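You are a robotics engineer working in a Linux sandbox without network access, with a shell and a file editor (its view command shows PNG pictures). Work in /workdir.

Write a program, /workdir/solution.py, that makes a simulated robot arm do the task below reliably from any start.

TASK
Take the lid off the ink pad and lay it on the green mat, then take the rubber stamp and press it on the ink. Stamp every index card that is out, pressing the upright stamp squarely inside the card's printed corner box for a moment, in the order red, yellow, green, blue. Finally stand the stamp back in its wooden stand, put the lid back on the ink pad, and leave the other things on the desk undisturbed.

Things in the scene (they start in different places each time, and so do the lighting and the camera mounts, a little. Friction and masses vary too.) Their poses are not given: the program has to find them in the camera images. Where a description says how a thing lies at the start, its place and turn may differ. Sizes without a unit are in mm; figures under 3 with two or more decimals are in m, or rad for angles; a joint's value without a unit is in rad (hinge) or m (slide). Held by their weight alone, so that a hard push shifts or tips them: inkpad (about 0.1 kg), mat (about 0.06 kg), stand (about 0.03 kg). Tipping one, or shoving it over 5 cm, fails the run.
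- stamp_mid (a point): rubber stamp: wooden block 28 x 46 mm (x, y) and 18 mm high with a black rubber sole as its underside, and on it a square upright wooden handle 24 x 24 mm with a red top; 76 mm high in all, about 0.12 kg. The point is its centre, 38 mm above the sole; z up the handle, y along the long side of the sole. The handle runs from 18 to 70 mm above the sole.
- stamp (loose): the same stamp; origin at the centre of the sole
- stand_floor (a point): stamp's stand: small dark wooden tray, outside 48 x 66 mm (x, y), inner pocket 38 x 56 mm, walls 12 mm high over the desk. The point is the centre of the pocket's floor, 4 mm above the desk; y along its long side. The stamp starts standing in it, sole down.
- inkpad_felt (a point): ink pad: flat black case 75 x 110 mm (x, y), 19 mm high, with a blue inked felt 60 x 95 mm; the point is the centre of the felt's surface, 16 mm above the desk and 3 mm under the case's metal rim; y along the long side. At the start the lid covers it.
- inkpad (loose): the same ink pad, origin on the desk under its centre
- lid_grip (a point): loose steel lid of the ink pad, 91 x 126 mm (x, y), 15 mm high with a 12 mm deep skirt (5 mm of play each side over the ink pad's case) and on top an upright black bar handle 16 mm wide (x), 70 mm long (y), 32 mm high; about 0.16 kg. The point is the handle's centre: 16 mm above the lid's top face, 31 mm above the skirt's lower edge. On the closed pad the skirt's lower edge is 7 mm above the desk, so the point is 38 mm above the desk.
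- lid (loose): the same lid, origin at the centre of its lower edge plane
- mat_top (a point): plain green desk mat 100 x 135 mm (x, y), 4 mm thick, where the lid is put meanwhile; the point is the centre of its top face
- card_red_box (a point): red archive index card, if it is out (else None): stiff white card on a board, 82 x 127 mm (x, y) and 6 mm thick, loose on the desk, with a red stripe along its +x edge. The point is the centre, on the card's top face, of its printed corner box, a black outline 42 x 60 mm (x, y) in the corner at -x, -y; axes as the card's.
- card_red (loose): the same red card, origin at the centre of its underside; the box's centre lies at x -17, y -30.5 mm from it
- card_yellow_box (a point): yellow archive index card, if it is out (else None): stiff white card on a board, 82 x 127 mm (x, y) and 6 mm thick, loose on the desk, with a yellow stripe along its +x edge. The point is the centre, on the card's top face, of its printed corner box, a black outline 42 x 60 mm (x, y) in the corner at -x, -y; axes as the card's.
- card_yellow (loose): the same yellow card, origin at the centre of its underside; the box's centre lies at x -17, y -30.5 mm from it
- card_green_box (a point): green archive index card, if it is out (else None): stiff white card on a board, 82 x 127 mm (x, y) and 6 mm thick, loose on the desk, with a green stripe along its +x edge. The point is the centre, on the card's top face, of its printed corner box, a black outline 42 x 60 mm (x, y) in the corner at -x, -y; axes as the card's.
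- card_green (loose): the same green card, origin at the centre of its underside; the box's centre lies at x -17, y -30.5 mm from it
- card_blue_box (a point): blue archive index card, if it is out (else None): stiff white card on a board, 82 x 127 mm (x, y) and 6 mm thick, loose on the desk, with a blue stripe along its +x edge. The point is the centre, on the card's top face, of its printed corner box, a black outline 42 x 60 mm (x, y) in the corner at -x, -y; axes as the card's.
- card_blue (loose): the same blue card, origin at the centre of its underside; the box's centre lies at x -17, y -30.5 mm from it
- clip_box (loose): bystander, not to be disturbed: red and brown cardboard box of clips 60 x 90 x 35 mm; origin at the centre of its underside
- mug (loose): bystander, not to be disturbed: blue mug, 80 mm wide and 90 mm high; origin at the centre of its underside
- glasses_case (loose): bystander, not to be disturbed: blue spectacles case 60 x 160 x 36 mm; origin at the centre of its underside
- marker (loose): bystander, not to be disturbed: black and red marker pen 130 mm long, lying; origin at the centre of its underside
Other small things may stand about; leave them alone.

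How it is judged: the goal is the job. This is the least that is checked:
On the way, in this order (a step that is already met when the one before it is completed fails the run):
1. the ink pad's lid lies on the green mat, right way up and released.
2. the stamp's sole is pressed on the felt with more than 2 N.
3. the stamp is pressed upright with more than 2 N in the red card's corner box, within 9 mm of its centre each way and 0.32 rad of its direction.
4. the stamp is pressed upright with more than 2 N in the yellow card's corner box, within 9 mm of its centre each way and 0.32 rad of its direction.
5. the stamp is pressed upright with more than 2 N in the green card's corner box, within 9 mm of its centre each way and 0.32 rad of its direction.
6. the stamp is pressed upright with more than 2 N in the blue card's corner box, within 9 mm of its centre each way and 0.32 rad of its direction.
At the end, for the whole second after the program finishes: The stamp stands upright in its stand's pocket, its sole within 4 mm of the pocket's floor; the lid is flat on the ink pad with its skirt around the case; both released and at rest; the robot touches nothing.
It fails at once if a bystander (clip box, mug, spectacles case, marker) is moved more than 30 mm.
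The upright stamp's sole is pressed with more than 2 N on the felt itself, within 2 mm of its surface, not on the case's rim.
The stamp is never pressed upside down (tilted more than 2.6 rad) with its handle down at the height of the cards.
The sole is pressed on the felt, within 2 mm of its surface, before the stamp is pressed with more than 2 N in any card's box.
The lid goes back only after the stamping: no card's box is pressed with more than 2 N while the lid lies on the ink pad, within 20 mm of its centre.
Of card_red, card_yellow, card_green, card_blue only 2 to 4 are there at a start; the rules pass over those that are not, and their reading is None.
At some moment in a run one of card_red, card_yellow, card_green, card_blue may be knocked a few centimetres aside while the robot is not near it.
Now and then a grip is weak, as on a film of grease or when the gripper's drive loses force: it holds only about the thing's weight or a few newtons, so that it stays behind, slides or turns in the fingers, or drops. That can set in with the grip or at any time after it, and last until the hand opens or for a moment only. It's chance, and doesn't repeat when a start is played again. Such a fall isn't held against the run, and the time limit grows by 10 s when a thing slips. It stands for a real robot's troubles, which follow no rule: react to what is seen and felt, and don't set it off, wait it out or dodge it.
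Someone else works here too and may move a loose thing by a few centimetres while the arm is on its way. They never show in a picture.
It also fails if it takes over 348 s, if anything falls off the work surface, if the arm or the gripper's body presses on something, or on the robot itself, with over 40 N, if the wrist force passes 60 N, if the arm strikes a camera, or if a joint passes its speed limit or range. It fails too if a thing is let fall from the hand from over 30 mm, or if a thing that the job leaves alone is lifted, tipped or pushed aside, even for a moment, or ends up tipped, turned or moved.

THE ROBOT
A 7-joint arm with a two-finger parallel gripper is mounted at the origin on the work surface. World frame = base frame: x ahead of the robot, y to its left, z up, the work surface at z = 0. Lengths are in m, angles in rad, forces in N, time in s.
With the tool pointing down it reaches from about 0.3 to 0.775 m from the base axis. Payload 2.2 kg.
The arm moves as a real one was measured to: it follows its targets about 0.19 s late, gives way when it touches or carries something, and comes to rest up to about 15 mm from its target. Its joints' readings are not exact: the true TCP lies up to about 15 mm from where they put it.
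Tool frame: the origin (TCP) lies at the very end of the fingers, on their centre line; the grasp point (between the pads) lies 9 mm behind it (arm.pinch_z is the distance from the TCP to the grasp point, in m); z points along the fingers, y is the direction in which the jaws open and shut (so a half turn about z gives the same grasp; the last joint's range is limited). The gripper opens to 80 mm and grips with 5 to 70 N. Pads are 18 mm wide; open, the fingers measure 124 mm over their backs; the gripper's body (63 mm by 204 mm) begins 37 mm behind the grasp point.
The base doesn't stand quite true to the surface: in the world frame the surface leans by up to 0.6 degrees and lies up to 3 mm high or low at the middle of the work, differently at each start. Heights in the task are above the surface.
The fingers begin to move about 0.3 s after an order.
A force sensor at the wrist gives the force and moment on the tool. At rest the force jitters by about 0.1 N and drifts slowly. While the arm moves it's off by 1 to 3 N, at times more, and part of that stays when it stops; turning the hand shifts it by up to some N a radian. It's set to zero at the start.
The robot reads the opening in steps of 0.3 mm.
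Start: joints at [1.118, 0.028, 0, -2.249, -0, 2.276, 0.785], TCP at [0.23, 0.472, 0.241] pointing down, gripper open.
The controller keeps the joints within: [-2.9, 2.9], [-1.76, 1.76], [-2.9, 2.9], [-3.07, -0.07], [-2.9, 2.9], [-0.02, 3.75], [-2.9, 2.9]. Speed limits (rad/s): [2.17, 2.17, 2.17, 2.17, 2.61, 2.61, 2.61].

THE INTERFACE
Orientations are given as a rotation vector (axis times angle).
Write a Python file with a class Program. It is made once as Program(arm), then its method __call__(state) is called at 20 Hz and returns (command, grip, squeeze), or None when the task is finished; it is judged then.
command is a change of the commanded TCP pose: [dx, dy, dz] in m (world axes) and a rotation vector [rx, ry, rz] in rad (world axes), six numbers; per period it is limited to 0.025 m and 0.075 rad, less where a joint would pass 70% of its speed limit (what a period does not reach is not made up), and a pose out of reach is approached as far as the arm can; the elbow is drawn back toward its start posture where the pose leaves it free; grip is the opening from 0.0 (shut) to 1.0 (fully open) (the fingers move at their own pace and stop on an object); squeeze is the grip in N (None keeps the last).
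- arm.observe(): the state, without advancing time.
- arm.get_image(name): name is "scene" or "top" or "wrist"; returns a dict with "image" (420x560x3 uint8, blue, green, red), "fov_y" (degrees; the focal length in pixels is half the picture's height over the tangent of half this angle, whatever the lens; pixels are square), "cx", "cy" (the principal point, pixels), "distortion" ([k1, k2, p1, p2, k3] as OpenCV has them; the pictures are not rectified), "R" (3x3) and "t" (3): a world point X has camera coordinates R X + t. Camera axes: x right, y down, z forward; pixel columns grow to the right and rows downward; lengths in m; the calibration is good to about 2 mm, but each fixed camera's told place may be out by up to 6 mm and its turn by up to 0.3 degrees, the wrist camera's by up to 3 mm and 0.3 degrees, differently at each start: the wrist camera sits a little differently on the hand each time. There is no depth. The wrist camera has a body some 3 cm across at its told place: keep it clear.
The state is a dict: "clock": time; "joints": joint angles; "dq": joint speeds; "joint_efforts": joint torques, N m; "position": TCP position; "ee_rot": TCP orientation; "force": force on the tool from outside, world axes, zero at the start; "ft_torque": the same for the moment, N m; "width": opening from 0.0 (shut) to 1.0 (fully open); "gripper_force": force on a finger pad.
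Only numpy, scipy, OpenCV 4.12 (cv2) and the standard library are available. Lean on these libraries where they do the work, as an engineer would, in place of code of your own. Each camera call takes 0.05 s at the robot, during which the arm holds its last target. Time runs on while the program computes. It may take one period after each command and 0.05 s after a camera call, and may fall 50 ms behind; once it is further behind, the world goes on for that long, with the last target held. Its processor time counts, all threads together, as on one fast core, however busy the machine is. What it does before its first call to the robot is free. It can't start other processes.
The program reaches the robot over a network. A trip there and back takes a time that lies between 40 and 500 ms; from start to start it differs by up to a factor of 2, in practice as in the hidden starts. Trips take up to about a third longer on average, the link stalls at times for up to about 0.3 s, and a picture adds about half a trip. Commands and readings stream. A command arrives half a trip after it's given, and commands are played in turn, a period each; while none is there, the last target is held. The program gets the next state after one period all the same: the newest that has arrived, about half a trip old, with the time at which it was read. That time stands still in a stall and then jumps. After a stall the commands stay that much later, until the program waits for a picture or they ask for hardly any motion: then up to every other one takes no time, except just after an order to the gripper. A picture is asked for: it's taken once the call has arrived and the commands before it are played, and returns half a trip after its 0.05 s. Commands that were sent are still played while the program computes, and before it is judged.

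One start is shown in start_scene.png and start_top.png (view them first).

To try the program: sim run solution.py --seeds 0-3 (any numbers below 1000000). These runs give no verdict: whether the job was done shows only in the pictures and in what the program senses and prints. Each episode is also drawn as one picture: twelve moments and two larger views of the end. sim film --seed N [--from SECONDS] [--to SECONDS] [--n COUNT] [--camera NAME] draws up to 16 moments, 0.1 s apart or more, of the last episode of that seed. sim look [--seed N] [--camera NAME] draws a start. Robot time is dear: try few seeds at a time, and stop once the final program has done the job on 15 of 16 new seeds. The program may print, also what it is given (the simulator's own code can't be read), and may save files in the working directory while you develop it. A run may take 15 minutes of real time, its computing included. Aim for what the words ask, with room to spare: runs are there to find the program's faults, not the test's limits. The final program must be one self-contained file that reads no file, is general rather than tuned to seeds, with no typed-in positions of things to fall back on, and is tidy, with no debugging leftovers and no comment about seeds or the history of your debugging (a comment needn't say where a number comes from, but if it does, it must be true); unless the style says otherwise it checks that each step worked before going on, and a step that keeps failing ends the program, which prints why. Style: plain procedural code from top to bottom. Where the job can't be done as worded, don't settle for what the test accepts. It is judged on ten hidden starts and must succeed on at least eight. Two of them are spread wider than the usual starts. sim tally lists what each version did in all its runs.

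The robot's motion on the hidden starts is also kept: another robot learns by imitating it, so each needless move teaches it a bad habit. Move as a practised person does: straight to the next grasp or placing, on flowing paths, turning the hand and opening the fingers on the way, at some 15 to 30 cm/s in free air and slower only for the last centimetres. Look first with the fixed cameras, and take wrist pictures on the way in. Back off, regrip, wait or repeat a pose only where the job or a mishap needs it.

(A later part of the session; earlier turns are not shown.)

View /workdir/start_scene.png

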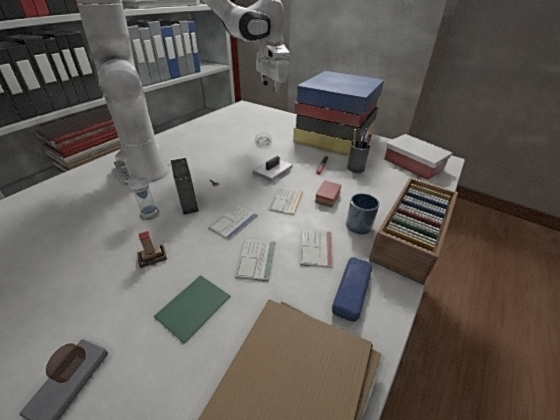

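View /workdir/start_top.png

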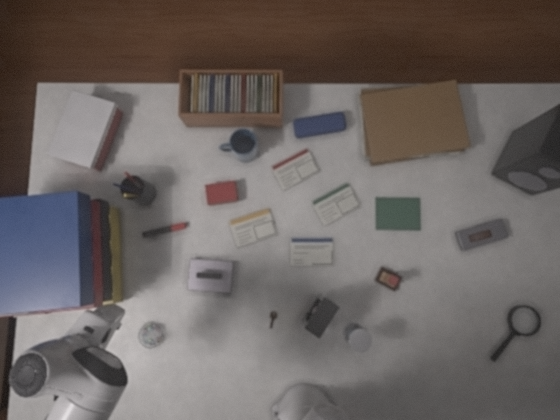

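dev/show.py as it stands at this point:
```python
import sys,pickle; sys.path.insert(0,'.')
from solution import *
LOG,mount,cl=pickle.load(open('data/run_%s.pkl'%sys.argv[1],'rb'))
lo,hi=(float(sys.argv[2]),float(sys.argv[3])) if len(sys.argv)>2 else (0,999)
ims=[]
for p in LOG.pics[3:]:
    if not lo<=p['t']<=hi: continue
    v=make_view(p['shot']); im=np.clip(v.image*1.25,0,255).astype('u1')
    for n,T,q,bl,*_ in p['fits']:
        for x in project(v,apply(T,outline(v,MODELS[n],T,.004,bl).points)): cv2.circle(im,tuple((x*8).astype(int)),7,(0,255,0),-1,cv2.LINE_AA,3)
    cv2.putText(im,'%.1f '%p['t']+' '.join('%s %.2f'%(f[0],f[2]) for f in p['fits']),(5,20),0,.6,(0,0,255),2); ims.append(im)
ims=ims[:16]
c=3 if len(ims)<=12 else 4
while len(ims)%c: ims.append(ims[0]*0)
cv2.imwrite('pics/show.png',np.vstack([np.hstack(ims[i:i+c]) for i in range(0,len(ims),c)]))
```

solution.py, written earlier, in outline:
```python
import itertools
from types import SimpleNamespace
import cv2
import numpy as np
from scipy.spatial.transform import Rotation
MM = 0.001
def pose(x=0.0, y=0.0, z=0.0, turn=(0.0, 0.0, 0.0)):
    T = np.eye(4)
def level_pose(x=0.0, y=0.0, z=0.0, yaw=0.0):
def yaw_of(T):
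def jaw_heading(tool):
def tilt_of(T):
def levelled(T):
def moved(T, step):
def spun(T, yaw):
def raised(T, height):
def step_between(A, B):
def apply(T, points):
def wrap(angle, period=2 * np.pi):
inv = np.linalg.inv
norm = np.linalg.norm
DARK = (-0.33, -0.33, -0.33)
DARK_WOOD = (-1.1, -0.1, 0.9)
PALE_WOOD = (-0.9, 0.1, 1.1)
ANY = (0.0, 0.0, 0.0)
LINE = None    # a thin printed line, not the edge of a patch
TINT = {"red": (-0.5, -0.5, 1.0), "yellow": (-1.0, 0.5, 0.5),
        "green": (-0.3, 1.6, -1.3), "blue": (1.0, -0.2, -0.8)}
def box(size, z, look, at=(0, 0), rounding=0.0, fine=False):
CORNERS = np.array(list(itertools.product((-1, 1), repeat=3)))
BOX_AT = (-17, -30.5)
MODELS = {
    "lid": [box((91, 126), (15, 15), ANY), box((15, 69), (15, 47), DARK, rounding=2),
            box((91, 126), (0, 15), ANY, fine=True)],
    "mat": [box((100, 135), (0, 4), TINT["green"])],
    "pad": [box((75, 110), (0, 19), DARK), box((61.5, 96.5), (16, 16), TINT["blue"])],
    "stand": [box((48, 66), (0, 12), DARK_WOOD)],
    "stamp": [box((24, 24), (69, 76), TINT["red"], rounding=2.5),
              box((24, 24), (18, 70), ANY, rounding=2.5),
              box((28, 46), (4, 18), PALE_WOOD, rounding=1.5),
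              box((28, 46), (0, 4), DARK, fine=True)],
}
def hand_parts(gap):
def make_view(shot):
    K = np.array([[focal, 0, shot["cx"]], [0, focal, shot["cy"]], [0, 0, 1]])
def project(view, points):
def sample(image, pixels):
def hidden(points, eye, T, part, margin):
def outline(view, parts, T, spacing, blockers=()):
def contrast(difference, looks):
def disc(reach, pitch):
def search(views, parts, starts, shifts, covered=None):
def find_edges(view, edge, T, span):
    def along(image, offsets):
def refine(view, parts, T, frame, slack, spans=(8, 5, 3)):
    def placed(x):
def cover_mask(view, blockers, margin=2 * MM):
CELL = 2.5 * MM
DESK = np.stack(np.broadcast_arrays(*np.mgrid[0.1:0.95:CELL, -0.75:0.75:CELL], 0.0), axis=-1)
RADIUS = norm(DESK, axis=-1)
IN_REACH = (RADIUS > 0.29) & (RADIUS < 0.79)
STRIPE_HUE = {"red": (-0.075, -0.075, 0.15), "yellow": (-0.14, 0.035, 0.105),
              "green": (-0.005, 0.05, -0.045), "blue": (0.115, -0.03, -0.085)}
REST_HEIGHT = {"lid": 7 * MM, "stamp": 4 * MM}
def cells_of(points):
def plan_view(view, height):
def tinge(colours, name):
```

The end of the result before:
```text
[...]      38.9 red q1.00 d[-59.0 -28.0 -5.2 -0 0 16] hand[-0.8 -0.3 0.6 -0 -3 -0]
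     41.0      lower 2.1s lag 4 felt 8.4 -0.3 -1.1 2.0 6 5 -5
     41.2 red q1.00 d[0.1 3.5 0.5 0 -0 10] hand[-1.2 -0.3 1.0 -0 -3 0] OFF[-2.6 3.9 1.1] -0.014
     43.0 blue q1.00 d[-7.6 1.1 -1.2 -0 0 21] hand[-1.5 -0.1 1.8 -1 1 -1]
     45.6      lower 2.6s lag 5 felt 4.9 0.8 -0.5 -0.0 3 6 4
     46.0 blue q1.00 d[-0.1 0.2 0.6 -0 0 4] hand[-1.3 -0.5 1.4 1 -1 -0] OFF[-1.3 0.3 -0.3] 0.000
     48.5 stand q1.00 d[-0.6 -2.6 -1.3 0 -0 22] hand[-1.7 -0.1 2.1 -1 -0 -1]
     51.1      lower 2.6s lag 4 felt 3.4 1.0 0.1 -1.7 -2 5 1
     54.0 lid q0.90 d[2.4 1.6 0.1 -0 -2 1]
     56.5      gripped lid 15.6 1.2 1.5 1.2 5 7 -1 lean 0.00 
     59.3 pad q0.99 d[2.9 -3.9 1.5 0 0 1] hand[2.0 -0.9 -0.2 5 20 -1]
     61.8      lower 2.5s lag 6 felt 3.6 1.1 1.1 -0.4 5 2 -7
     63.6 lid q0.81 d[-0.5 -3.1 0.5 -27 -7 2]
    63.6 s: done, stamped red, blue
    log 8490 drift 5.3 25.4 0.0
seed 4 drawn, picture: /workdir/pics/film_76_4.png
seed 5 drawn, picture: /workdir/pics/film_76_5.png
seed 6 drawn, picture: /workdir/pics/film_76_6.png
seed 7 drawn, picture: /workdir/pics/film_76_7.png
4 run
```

```bash
cd /workdir && python3 dev/show.py 1347 20 50 && cp pics/show.png pics/a.png && python3 dev/show.py 8490 0 38 && cp pics/show.png pics/b.png; python3 dev/show.py 2854 48 70; sim tally | tail -2
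```

View /workdir/pics/a.png

View /workdir/pics/b.png

View /workdir/pics/show.png

```text
version 7, dev/logged.py: 4 runs, on seeds 4-7; peak wrist force 12 N, highest fall 0 mm, largest shift of a thing to be left alone 0 mm
The program as it stands hasn't run.
```

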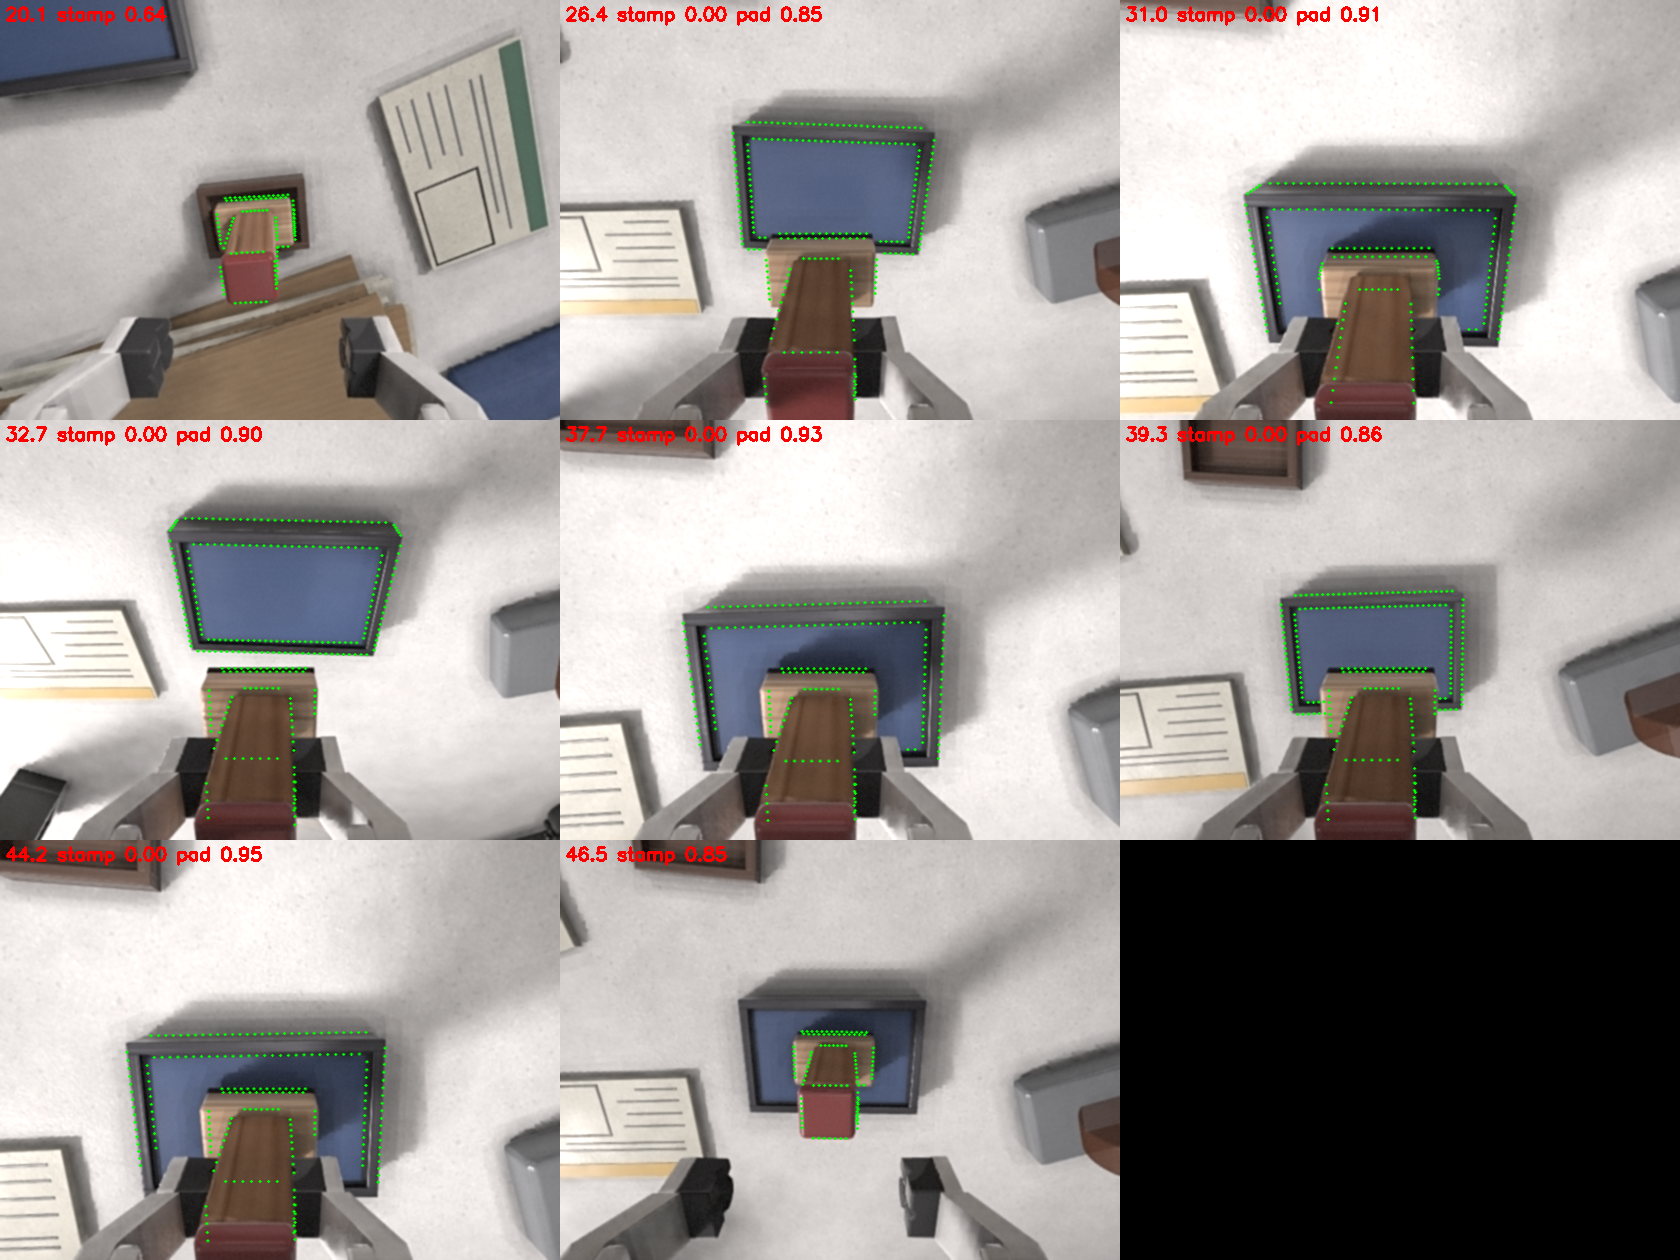

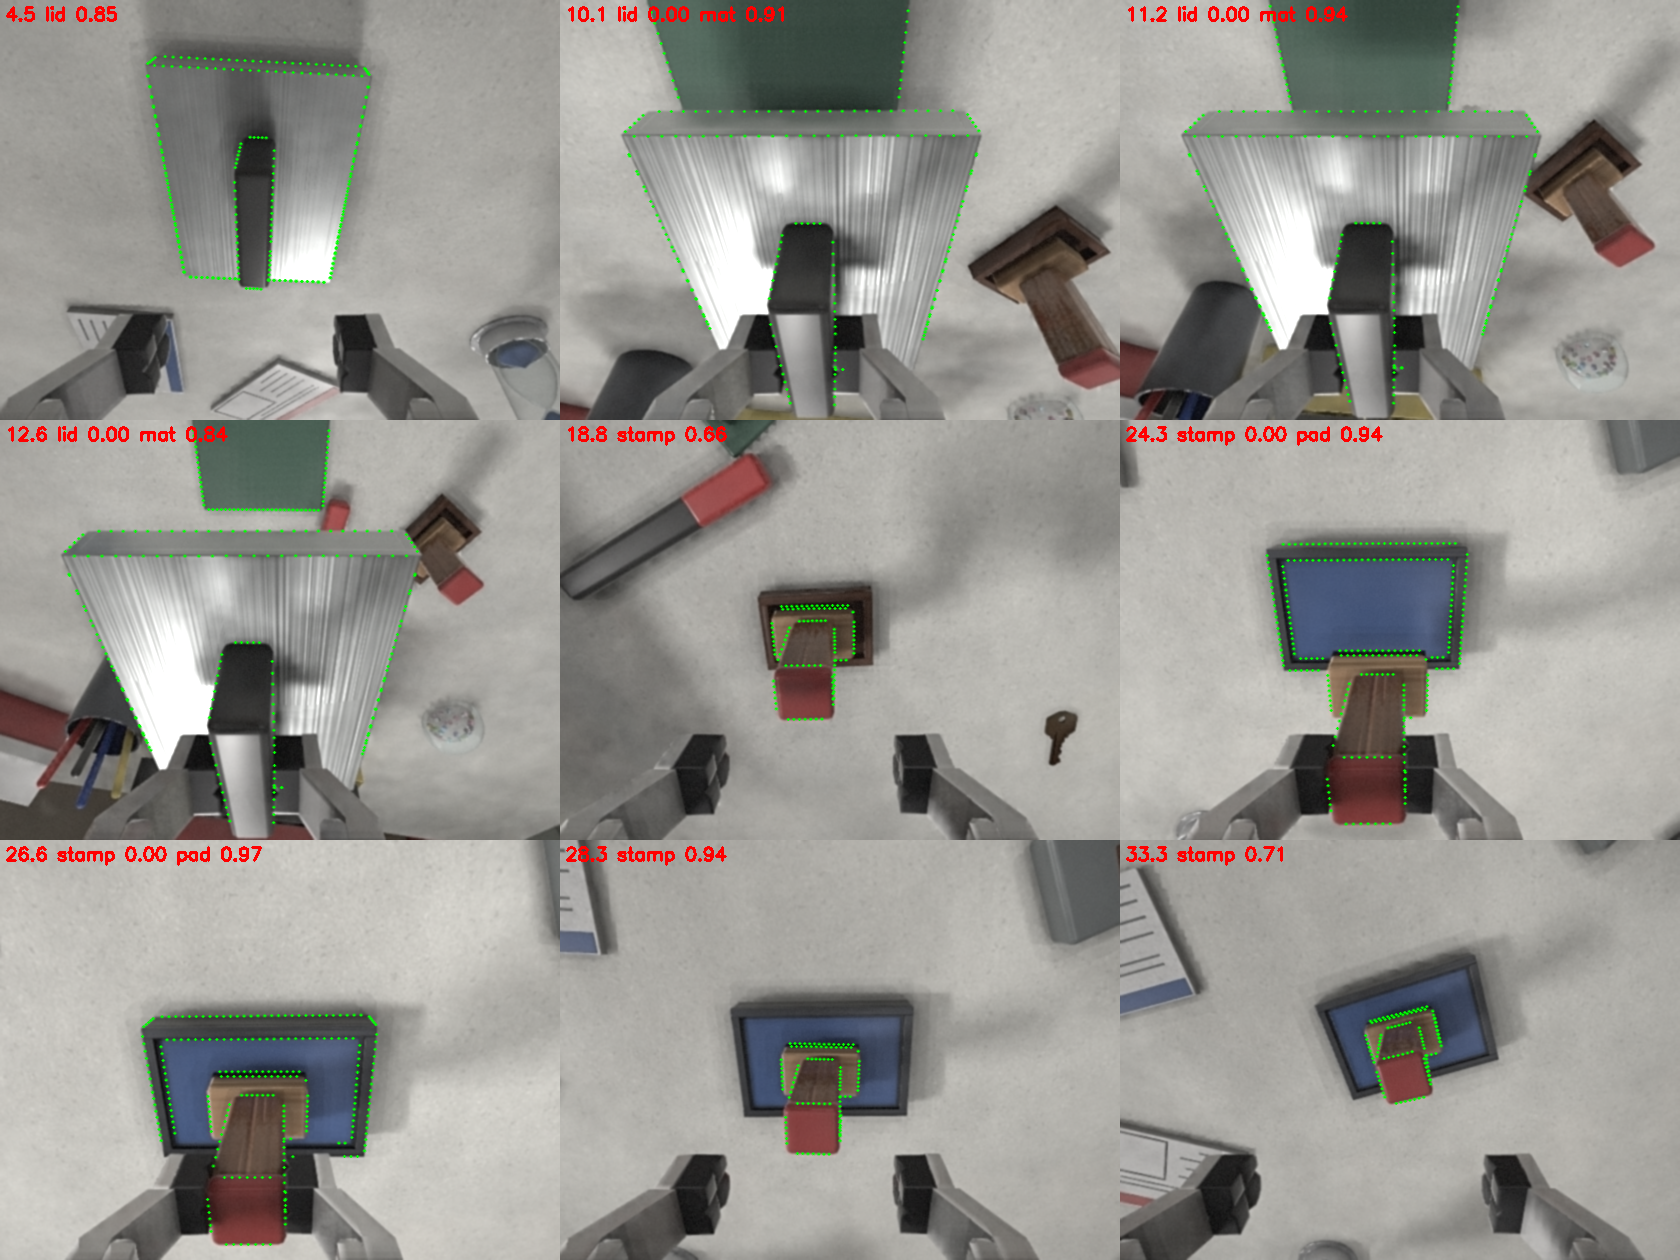

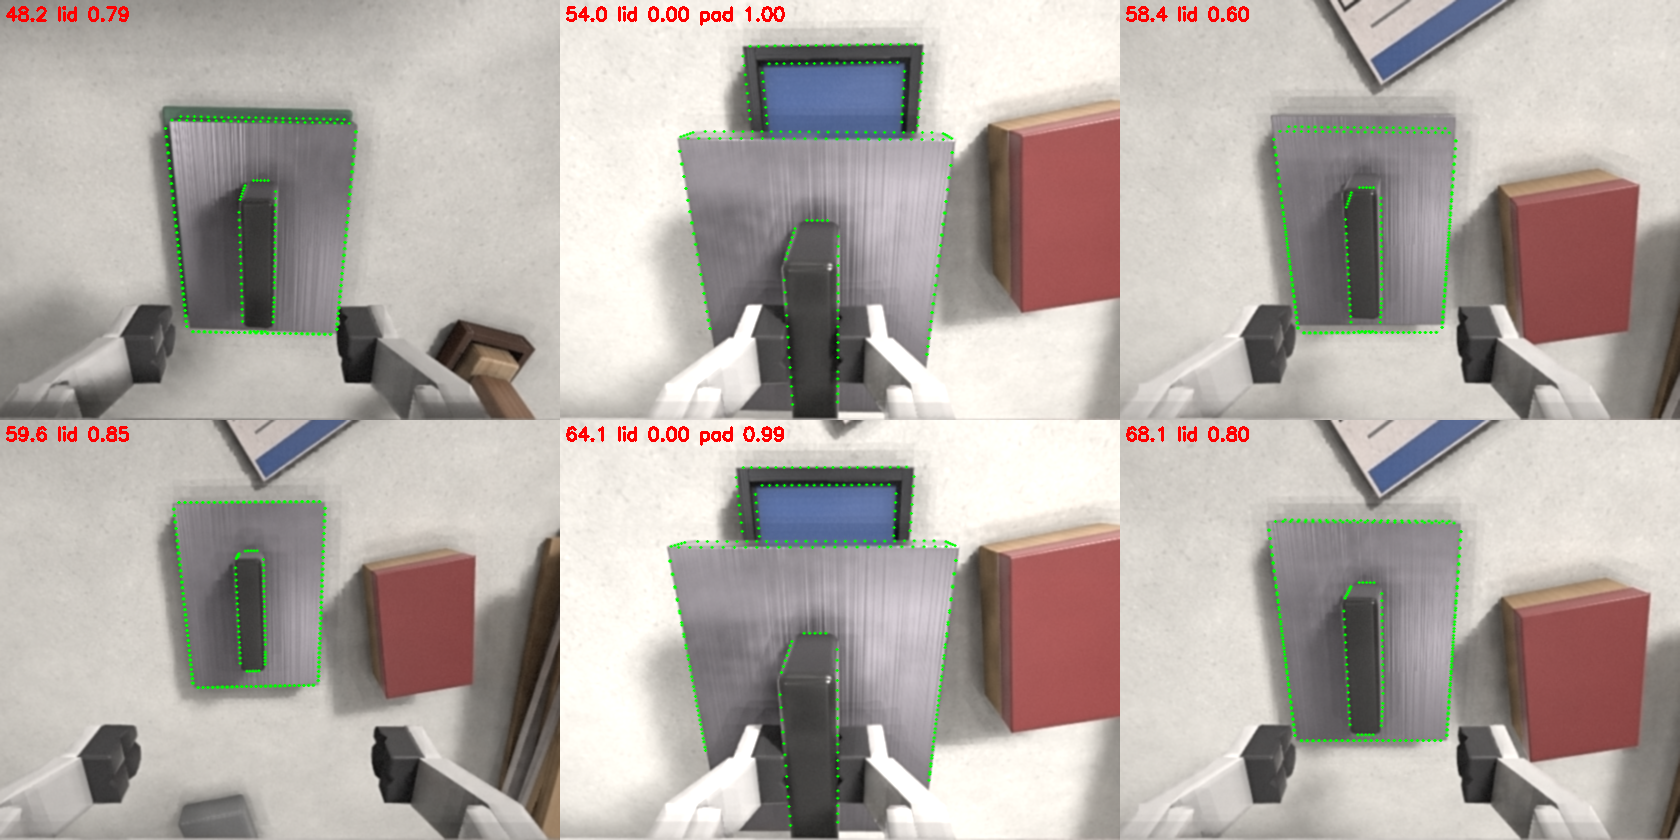

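```bash
cd /workdir && cat dev/bench.py; python3 - <<'E'
import sys,pickle,time; sys.path.insert(0,'.')
from solution import *
np.set_printoptions(linewidth=220,suppress=True,precision=1)
LOG,mount,cl=pickle.load(open('data/run_1347.pkl','rb'))
for p in LOG.pics[3:]:
    if 26<p['t']<45:
        f=p['fits'][0]; ih,g,jc,gp=f[4]; v=make_view(p['shot']); v.tool=v.pose@inv(mount); v.blockers=f[3]
        robot.grasp=g; robot.jaw_centres=jc; pinch=v.tool@pose(z=-.009)
        sl=np.array([.003,.0005,.003,.004,.04,.005])
        out=[]
        for T in [f[1]]+[v.tool@squared(moved(inv(g),np.r_[0,0,z*MM,0,0,0])) for z in (-14,-10,-6,0)]:
            t=time.time(); T,q=refine(v,MODELS['stamp'],T,pinch,sl,(7,5,3)); out.append('%.2f %s'%(q,step_between(inv(g),inv(v.tool)@T)[[0,2,4]]*1000))
        print('%.1f'%p['t'],' | '.join(out),time.time()-t)
E
```

```text
import sys,pickle,time; sys.path.insert(0,'.')
from solution import *
robot.arm=SimpleNamespace(pinch_z=.0088)
rng=np.random.default_rng(0); ims=[]
for key in sys.argv[1:]:
  LOG,mount,cl=pickle.load(open('data/run_%s.pkl'%key,'rb')); R={'lid':[],'stamp':[]}; base=[]; shown=0
  for p in LOG.pics[3:26]:
    if not p['held']: continue
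    v=make_view(p['shot']); v.tool=v.pose@inv(mount)
    robot.state=min(LOG.ticks,key=lambda l:abs(l['clock']-p['t']-.4))
    v.blockers=[(v.tool,hand_parts(gap()))]
    G=inv(v.tool)@[f for f in p['fits'] if f[0]==p['held']][0][1]; robot.held=p['held']
    k=round(np.arctan2(inv(G)[1,1],inv(G)[0,1])/(np.pi/2))+1; lean=min((0,.3,-.3),key=lambda l:norm(step_between(grasp_pose(robot.held,k,l),inv(G))[3:]))
    robot.grasp=grasp_pose(robot.held,k,lean)
    if robot.held=='lid': jc=[G[1,3]]
    for pert in (0,1,1,1):
        robot.jaw_centres=list(jc)
        robot.in_hand=pose(z=-.0088)@pose(pert*rng.uniform(-.004,.004),0,pert*rng.uniform(-.012,.012),(0,pert*rng.uniform(-.2,.2),0))@pose(z=.0088)@G
        check_grip(v); d=step_between(G,robot.in_hand)[[0,2,4]]*1000
        if pert: R[robot.held].append(d)
        else:
            base.append(d)
            if robot.held=='stamp' and shown<2 and p['t']>24:
                shown+=1; im=cv2.resize(np.clip(v.image*1.3,0,255).astype('u1')[190:420,180:340],None,fx=3,fy=3); T=v.tool@robot.in_hand
                for x in project(v,apply(T,outline(v,MODELS['stamp'],T,.004,v.blockers).points)): cv2.circle(im,tuple(((x+.5-(180,190))*3).astype(int)),2,(0,255,0),-1)
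                ims.append(im)
  for n,r in R.items():
    r=np.abs(r); print(key,n,len(r),'good %.2f'%np.mean((r[:,0]<2.5)&(r[:,1]<4)&(r[:,2]<50)),'median',np.round(np.median(r,0),1),end='   ')
  print('unperturbed max',np.round(np.abs(base).max(0),1))
cv2.imwrite('pics/b.png',np.vstack([np.hstack(ims[0::2]),np.hstack(ims[1::2])]))
26.4 0.77 [-0.5  1.4 -3.6] | 0.38 [ -0.6 -14.7 -19.2] | 0.37 [ -2.  -12.1 -28.7] | 0.76 [  0.4  -0.9 -18.1] | 0.76 [-0.5  1.4 -2.8] 0.01331019401550293
31.0 0.61 [  1.5 -11.1 309.5] | 0.87 [ -2.1  -9.7 -35.6] | 0.88 [ -2.3  -9.3 -32.4] | 0.88 [ -2.5  -8.9 -29.6] | 0.41 [ 0.8 -0.8 16.7] 0.007760286331176758
32.7 0.74 [  -8.8    1.2 -152.7] | 0.81 [ -2.2  -9.4 -34.6] | 0.81 [ -2.5  -8.8 -30.3] | 0.75 [ -4.5  -5.4 -48.8] | 0.52 [1.6 3.5 8. ] 0.008784770965576172
37.7 0.67 [  -8.4   -0.2 -149.1] | 0.88 [ -2.1  -9.8 -37.9] | 0.89 [ -2.3  -9.5 -35.6] | 0.78 [ -3.1  -8.1 -42.8] | 0.43 [ 1.7 -1.6 35. ] 0.007632732391357422
39.3 0.70 [  -8.7    0.9 -158.1] | 0.88 [ -2.   -9.8 -34.8] | 0.88 [ -2.2  -9.4 -31.8] | 0.72 [ -3.6  -7.2 -64.5] | 0.30 [ 1.   1.1 11.9] 0.01208639144897461
44.2 0.68 [  -8.7    0.3 -150.9] | 0.86 [ -2.2  -9.9 -39.1] | 0.87 [ -2.3  -9.6 -36.8] | 0.72 [ -3.6  -7.6 -57.9] | 0.42 [ 1.1 -1.  23. ] 0.007504701614379883
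```

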